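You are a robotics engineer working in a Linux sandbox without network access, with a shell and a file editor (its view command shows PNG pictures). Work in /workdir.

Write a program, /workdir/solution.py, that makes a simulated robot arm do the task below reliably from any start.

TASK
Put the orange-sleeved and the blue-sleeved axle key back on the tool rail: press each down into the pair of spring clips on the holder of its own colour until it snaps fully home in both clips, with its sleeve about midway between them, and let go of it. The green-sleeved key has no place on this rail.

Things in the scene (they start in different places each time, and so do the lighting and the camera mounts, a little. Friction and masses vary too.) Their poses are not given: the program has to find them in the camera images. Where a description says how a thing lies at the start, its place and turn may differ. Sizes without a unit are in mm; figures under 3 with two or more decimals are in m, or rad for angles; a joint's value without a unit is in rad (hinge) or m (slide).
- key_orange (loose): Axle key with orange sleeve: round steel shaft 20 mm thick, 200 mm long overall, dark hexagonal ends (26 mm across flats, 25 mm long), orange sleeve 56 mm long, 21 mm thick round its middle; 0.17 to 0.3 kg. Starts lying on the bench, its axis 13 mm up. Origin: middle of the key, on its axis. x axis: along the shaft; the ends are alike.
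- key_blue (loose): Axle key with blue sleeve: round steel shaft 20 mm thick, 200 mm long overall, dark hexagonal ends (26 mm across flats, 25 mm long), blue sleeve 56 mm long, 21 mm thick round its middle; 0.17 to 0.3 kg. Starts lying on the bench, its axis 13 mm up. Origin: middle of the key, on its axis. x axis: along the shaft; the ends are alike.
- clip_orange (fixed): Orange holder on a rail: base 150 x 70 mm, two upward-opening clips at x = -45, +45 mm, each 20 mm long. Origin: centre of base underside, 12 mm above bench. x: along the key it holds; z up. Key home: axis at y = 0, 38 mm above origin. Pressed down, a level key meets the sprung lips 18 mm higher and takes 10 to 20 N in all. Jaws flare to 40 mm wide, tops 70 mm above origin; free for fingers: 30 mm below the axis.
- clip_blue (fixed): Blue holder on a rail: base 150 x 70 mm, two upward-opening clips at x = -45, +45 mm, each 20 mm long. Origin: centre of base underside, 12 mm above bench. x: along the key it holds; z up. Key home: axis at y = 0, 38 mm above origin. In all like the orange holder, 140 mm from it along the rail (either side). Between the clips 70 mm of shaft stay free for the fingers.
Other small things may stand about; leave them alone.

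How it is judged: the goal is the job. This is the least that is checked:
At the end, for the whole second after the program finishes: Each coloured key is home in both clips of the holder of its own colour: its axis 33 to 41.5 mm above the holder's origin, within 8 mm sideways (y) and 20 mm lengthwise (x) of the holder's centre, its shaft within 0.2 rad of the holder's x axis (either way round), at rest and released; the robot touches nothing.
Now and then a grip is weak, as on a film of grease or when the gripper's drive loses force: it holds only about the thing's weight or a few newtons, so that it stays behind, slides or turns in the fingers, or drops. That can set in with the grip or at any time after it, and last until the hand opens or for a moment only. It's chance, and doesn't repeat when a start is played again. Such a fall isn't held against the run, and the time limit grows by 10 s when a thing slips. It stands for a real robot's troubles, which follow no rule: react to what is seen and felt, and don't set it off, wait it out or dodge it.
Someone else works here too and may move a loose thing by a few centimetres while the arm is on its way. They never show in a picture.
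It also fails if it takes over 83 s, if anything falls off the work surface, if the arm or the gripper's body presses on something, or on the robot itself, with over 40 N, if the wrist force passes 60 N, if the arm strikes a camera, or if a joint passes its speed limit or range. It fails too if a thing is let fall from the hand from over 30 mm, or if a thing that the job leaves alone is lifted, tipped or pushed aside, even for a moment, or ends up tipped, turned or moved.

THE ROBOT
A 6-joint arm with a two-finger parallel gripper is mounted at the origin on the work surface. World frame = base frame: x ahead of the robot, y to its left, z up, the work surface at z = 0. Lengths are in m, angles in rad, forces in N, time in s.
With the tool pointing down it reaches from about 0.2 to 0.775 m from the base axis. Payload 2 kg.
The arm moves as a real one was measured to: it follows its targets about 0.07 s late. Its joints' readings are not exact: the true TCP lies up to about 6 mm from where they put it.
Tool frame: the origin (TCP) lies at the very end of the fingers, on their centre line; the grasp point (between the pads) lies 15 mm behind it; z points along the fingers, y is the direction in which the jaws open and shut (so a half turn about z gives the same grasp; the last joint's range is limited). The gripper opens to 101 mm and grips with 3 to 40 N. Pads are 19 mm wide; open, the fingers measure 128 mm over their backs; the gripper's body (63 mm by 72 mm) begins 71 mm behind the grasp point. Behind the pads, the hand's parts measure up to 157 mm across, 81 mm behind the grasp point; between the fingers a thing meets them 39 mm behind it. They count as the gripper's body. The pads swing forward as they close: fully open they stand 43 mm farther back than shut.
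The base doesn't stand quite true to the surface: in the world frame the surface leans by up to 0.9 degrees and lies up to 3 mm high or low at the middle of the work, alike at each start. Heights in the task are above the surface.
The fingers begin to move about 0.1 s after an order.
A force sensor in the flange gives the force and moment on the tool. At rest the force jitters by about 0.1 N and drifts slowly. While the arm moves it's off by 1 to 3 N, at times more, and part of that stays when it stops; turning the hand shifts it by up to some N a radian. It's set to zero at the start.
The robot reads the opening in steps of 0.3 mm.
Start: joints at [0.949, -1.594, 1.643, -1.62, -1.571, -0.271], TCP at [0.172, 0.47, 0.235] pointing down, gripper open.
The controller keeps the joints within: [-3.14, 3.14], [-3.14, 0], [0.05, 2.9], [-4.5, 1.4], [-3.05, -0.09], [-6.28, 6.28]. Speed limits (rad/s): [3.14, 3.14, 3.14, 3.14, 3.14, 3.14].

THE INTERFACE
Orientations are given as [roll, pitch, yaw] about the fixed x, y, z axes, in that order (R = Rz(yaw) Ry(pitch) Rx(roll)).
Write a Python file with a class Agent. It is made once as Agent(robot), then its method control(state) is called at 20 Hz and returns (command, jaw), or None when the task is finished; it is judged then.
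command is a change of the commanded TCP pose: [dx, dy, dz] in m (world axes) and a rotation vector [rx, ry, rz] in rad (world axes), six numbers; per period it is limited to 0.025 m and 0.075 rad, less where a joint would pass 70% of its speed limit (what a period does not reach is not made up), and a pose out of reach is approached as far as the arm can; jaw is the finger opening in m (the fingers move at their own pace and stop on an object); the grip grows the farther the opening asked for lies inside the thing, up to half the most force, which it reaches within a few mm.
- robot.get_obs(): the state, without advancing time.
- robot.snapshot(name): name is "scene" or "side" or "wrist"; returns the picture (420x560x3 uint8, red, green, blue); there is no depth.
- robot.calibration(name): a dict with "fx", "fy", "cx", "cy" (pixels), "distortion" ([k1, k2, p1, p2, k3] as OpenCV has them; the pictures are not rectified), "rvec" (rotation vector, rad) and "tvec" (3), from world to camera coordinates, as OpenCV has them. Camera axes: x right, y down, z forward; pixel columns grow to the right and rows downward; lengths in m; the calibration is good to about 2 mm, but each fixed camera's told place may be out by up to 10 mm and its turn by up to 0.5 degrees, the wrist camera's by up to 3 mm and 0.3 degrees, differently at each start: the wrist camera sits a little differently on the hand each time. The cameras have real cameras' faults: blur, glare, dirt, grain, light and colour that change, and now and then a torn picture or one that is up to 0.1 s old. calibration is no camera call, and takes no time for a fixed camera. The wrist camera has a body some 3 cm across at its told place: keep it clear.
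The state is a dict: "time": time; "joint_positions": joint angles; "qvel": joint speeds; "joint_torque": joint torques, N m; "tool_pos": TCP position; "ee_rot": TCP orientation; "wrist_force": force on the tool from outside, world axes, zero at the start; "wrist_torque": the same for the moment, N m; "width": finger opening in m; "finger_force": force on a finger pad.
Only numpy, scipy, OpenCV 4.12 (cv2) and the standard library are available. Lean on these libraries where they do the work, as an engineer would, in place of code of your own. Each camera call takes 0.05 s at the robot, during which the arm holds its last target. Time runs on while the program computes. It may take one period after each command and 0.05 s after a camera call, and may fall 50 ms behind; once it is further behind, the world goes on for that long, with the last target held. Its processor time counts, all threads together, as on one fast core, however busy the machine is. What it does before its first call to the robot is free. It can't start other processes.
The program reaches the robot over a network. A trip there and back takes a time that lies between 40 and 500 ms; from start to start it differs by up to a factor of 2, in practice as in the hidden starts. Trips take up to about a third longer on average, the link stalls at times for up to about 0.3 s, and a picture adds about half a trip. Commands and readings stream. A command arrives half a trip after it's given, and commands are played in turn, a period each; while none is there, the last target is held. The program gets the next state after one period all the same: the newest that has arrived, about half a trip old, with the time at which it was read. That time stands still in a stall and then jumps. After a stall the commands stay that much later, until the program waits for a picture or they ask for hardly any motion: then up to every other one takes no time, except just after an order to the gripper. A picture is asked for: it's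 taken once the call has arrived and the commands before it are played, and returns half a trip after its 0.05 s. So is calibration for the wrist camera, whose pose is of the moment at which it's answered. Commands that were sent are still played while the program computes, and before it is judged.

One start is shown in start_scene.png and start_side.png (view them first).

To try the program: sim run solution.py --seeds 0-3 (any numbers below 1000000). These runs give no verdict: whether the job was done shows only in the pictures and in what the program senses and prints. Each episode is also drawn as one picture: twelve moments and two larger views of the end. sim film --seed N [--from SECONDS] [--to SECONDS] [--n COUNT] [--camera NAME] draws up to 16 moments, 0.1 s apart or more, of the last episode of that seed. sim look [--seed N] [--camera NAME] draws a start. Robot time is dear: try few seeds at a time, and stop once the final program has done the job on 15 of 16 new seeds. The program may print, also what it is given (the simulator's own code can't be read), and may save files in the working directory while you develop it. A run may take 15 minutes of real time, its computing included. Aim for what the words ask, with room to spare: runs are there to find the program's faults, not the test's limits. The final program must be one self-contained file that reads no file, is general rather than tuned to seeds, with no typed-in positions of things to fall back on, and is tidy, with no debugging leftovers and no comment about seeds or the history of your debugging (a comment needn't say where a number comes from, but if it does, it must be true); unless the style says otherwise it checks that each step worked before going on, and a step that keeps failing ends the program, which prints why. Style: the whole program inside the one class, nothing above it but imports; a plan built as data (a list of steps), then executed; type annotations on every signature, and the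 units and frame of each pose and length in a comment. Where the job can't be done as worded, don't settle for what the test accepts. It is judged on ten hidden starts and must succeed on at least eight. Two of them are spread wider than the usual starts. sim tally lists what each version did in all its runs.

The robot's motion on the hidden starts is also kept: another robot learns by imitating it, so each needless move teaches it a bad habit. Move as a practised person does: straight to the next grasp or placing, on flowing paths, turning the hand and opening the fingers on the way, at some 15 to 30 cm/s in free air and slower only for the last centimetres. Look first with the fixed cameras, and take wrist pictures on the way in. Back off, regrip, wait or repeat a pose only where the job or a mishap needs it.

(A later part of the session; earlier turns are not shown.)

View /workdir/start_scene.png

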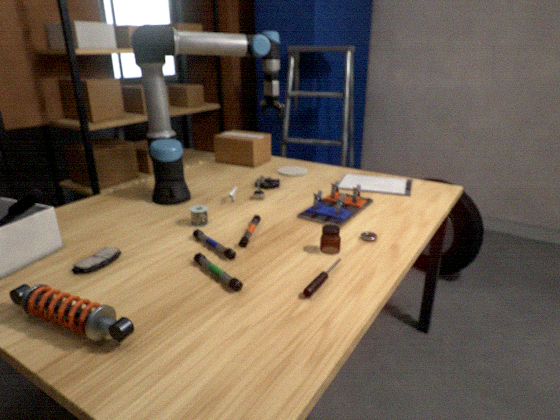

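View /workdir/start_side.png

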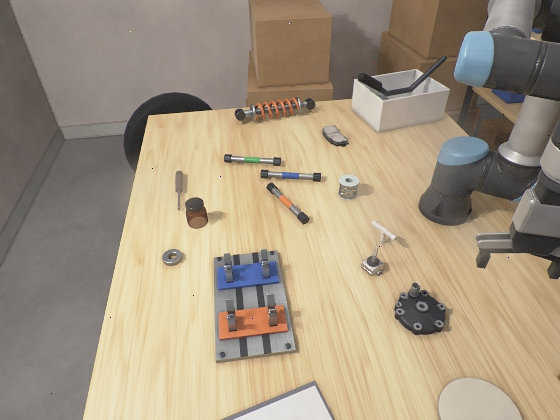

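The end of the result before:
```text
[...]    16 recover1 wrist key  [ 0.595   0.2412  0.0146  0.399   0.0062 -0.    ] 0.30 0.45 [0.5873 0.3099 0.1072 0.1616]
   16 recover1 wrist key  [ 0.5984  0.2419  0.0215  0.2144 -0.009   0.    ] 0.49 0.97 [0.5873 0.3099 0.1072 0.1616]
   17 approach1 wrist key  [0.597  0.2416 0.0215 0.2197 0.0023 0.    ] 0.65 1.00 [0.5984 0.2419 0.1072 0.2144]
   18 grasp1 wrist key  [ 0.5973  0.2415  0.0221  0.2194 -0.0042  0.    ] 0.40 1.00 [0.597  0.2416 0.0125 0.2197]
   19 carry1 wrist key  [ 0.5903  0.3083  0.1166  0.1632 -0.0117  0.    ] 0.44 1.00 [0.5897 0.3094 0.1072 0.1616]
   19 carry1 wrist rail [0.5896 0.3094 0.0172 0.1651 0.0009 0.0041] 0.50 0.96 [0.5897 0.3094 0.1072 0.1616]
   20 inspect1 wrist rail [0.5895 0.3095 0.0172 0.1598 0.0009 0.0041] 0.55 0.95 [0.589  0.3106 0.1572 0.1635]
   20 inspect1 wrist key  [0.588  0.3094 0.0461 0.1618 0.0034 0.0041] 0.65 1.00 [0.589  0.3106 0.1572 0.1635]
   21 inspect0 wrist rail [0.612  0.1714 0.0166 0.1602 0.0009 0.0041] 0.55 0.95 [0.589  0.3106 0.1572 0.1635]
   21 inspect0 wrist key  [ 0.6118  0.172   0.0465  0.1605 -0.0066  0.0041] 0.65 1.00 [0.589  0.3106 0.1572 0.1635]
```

```bash
cd /workdir; cat > dev/tr.py <<'E'
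import pickle,glob,numpy as np,sys
np.set_printoptions(precision=4,suppress=True,linewidth=200)
d=pickle.load(open(glob.glob('d/r_*%s*'%sys.argv[1])[0],'rb'));f0=None
for i,(st,h,j,step) in enumerate(d['L']):
    if float(sys.argv[2])<st['time']<float(sys.argv[3]):
        if f0 is None:f0=st['wrist_force']
        print(step,round(st['time'],2),'%.1f %.1f'%(h[2]*1e3,st['tool_pos'][2]*1e3),(st['wrist_force']-f0).round(1),round(j*1e3,1),round(st['width']*1e3,1),round(st['finger_force'],1))
E
python3 dev/tr.py 004832 23.8 25.1; python3 dev/tr.py 939108 26.0 28.2; sim film --seed 14 --from 13.5 --to 25.5 --n 12 --camera wrist
```

```text
grasp0 23.83 -7.1 7.5 [0. 0. 0.] 34.0 34.1 0.0
grasp0 23.88 -7.3 1.0 [ 0.3 -0.9  2. ] 34.0 34.1 0.0
grasp0 23.93 -7.3 -3.7 [ 0.5 -0.4  0.3] 0.0 34.1 0.0
grasp0 23.98 -7.3 -6.5 [ 0.5 -0.6  0.2] 0.0 34.1 0.0
grasp0 24.18 -7.3 -7.4 [0.6 0.1 0.8] 0.0 25.8 0.0
grasp0 24.23 -7.3 -7.4 [0.7 0.5 2.3] 0.0 19.5 3.9
carry0 24.27 -7.2 -7.1 [0.6 0.3 2.2] 0.0 18.8 17.9
carry0 24.32 -5.9 -7.2 [0.6 0.2 2.7] 0.0 18.8 17.9
carry0 24.38 -2.5 -7.1 [0.6 0.1 2.3] 0.0 18.8 17.9
carry0 24.43 3.6 -7.1 [ 1.  -0.1 -1.4] 0.0 18.8 17.6
carry0 24.47 12.4 -6.6 [ 0.9 -0.2 -2.7] 0.0 18.8 17.7
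carry0 24.52 23.7 -4.0 [ 0.8 -0.4 -3.1] 0.0 18.8 17.8
carry0 24.57 36.5 0.9 [ 0.6  0.6 -3.2] 0.0 18.5 17.6
carry0 24.62 45.9 7.3 [-4.3  2.5 12.3] 0.0 13.4 11.4
carry0 24.68 51.3 19.2 [ 0.2 -0.9 -0.1] 0.0 1.6 0.0
carry0 24.73 53.3 31.1 [ 0.2 -0.7  0.9] 0.0 0.0 0.0
recover0 24.77 53.7 41.9 [0.4 0.6 1.7] 46.0 0.0 0.0
recover0 24.82 56.0 49.2 [0.2 0.  2. ] 46.0 -0.0 0.0
recover0 24.88 59.0 52.8 [ 0.5 -0.6  2.9] 46.0 -0.0 0.0
recover0 24.93 61.3 54.1 [ 0.7 -0.   0.7] 46.0 -0.0 0.0
recover0 24.98 61.7 55.4 [0.8 0.1 0. ] 46.0 4.1 0.0
recover0 25.02 61.7 57.8 [0.6 0.4 0.4] 46.0 10.2 0.0
recover0 25.07 61.7 60.2 [1.1 0.2 0.9] 46.0 16.6 0.0
grasp0 26.02 14.6 17.2 [0. 0. 0.] 34.0 34.1 0.0
grasp0 26.07 13.9 16.5 [-0.2  0.2  0.1] 34.0 34.1 0.0
grasp0 26.12 13.2 15.8 [ 0.4 -0.8  0.3] 34.0 34.1 0.0
grasp0 26.18 12.4 15.0 [ 0.7 -0.5  0.4] 34.0 34.1 0.0
grasp0 26.23 11.7 14.3 [ 0.3 -1.2  0.2] 34.0 34.1 0.0
grasp0 26.27 11.0 13.6 [ 0.3 -1.4  0.5] 34.0 34.1 0.0
grasp0 26.32 11.0 12.9 [ 0.2 -1.1  0.4] 34.0 34.1 0.0
grasp0 26.38 11.0 12.0 [ 0.1 -1.   0.3] 34.0 34.1 0.0
grasp0 26.43 11.5 11.6 [-6.7 -1.8 16. ] 34.0 34.1 8.1
grasp0 26.48 13.0 11.6 [-7.4 -2.2 16.4] 34.0 34.1 8.2
grasp0 26.52 13.6 11.7 [-6.7 -2.3 14.2] 34.0 34.1 7.2
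grasp0 26.57 13.6 11.8 [-2.2 -1.6  3.5] 34.0 34.1 1.8
grasp0 26.62 13.6 12.4 [ 0.1 -1.3  0.6] 34.0 34.1 0.0
grasp0 26.68 13.6 13.3 [ 0.1 -0.8  0.2] 33.0 34.1 0.0
grasp0 26.73 13.6 13.6 [-0.1 -0.6  0.1] 32.0 34.1 0.0
grasp0 26.77 13.6 13.7 [-0.3 -0.6 -0.1] 31.0 34.1 0.0
grasp0 26.82 13.6 13.6 [-0.4 -0.6 -0.4] 30.0 34.1 0.0
grasp0 26.88 13.6 13.6 [-0.5 -0.8 -0.3] 29.0 33.2 0.0
grasp0 26.93 13.6 13.6 [-0.3 -0.7 -0.2] 28.0 32.2 0.0
grasp0 26.98 13.6 13.6 [-0.4 -0.7 -0.4] 27.0 30.9 0.0
grasp0 27.02 13.6 13.6 [-0.3 -0.5 -0.4] 26.0 30.0 0.0
grasp0 27.07 13.6 13.6 [-0.6 -0.6 -0.5] 25.0 29.0 0.0
grasp0 27.12 13.6 13.6 [-0.3 -0.5 -0.3] 24.0 28.1 0.0
grasp0 27.18 13.6 13.6 [-0.4 -0.5 -0.4] 23.0 27.1 0.0
grasp0 27.23 13.6 13.6 [-0.3 -0.4 -0.5] 22.0 26.2 0.0
grasp0 27.27 13.6 13.6 [-0.2 -0.3 -0.5] 21.0 25.2 0.0
grasp0 27.32 13.6 13.6 [-0.2 -0.6 -0.2] 0.0 24.2 0.0
grasp0 27.38 13.6 13.6 [-1.4 -3.1  2.3] 0.0 23.3 1.3
carry0 27.56 13.8 14.0 [-2.5 -6.5  7. ] 0.0 18.8 17.4
carry0 27.61 15.0 14.0 [-2.4 -6.4  7.3] 0.0 18.8 17.4
carry0 27.66 18.3 14.1 [-2.1 -6.2  6.5] 0.0 18.8 17.3
carry0 27.71 24.1 14.2 [-0.2 -0.9 -0.6] 0.0 18.5 18.3
carry0 27.76 32.5 14.9 [-0.6 -0.2 -3.2] 0.0 18.5 17.3
carry0 27.81 43.0 17.1 [-0.7 -0.7 -3. ] 0.0 18.5 15.9
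carry0 27.86 54.6 22.0 [-1.5 -2.   7.2] 0.0 16.3 14.3
carry0 27.9 62.9 28.4 [-1.  -1.4 -1. ] 0.0 8.3 0.0
carry0 27.95 67.7 37.3 [-1.2 -1.2 -1.9] 0.0 0.6 0.0
carry0 28.01 69.4 49.8 [ 0.1 -0.9 -0.5] 0.0 0.0 0.0
recover0 28.07 69.6 60.2 [-0.1 -1.7  1.5] 46.0 -0.0 0.0
recover0 28.11 71.4 64.3 [-0.2 -0.7 -0.8] 46.0 -0.0 0.0
recover0 28.16 75.4 67.7 [-0.2  0.   0. ] 46.0 -0.0 0.0
picture: /workdir/pics/part_0_14.png
```

View /workdir/pics/part_0_14.png

```bash
cd /workdir; sim tally | tail -30; python3 dev/tr.py 004832 26.5 27.2;  python3 dev/tr.py 764349 32.6 33.3; python3 dev/tr.py 939108 33.7 34.3
```

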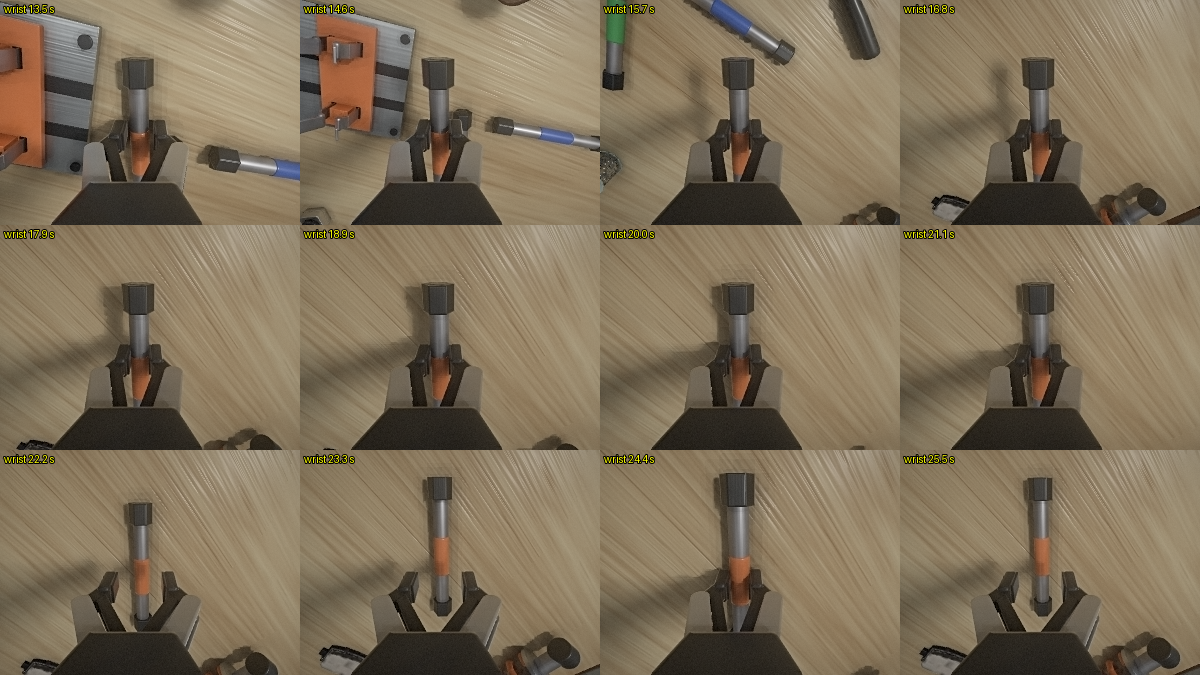

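```text
version 1, dev/grab.py: 18 runs, on seeds 0-17; peak wrist force 0 N, highest fall 0 mm, largest shift of a thing to be left alone 0 mm
version 2, dev/probe.py: 2 runs, on seeds 0-1; peak wrist force 2 N, highest fall 0 mm, largest shift of a thing to be left alone 0 mm
version 3, dev/probe.py: 2 runs, on seeds 0-1; peak wrist force 60 N, highest fall 0 mm, largest shift of a thing to be left alone 0 mm
version 4, dev/logged.py: 3 runs, on seeds 2-4; peak wrist force 16 N, highest fall 0 mm, largest shift of a thing to be left alone 0 mm
version 5, dev/logged.py: 6 runs, on seeds 5-10; peak wrist force 34 N, highest fall 0 mm, largest shift of a thing to be left alone 0 mm
version 6, dev/logged.py: 4 runs, on seeds 11-14; peak wrist force 54 N, highest fall 82 mm, largest shift of a thing to be left alone 21 mm
version 7, dev/logged.py: 2 runs, on seeds 12,14; peak wrist force 31 N, highest fall 82 mm, largest shift of a thing to be left alone 6 mm
The program as it stands hasn't run.
grasp0 26.64 -7.6 -7.6 [0. 0. 0.] 0.0 25.8 0.0
grasp0 26.69 -7.6 -7.6 [-0.2  0.1  1.3] 0.0 19.5 3.9
carry0 26.74 -7.4 -7.4 [-0.6  0.2  1.1] 0.0 18.8 17.8
carry0 26.79 -6.1 -7.4 [-0.4  0.3  1.4] 0.0 18.8 17.9
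carry0 26.84 -2.7 -7.4 [-0.4  0.   1. ] 0.0 18.8 17.9
carry0 26.88 3.3 -7.4 [ 0.2 -0.8 -0.8] 0.0 18.8 17.7
carry0 26.94 12.2 -6.9 [-0.9 -0.2 -4.7] 0.0 18.8 17.8
carry0 26.99 23.5 -4.8 [-0.4 -0.1 -5. ] 0.0 18.8 17.8
carry0 27.04 36.4 -0.4 [-0.2 -0.6 -5.8] 0.0 18.8 17.8
carry0 27.09 49.8 6.8 [ 0.4 -0.4 -5.7] 0.0 18.8 17.8
carry0 27.14 63.3 16.7 [-0.7  0.4 -4.7] 0.0 18.8 17.8
carry0 27.19 76.2 28.6 [ 0.8 -0.9 -3.9] 0.0 18.8 17.8
carry0 32.82 14.7 14.8 [0. 0. 0.] 0.0 18.5 17.6
carry0 32.87 16.0 14.8 [ 0.4  0.7 -0.9] 0.0 18.5 17.6
carry0 32.92 19.3 14.8 [ 0.7  0.6 -1.4] 0.0 18.5 17.6
carry0 32.97 25.1 14.9 [ 1.5  0.6 -5. ] 0.0 18.5 17.5
carry0 33.02 33.4 15.6 [ 0.8 -0.2 -7.7] 0.0 18.5 17.8
carry0 33.06 43.7 17.4 [ 0.7 -0.3 -8. ] 0.0 18.5 17.8
carry0 33.12 55.3 22.6 [ 1.1  0.6 -8.1] 0.0 18.5 17.8
carry0 33.17 66.9 31.3 [ 1.7  0.1 -9.2] 0.0 18.5 17.8
carry0 33.22 78.5 39.3 [ 0.7 -0.1 -7.4] 0.0 18.5 17.8
carry0 33.26 88.8 48.4 [ 0.9  0.6 -6.7] 0.0 18.5 17.8
grasp0 33.71 13.6 13.6 [0. 0. 0.] 0.0 23.3 1.6
carry0 33.9 13.7 14.0 [-0.6 -3.2  5.5] 0.0 18.8 17.2
carry0 33.95 15.0 14.0 [-0.8 -3.4  5.8] 0.0 18.8 17.2
carry0 34.0 18.3 14.0 [-0.8 -3.2  5.4] 0.0 18.8 17.2
carry0 34.06 24.1 14.1 [ 1.7  3.4 -3.1] 0.0 19.1 9.2
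carry0 34.11 32.5 15.0 [ 1.7  3.7 -5.2] 0.0 19.5 7.4
carry0 34.15 42.9 17.1 [ 1.1  4.3 -4.7] 0.0 19.5 6.9
carry0 34.2 54.6 21.9 [ 1.1  3.1 -1.5] 0.0 17.5 5.0
carry0 34.25 62.9 29.4 [ 1.5  4.2 -3.5] 0.0 8.0 0.0
```

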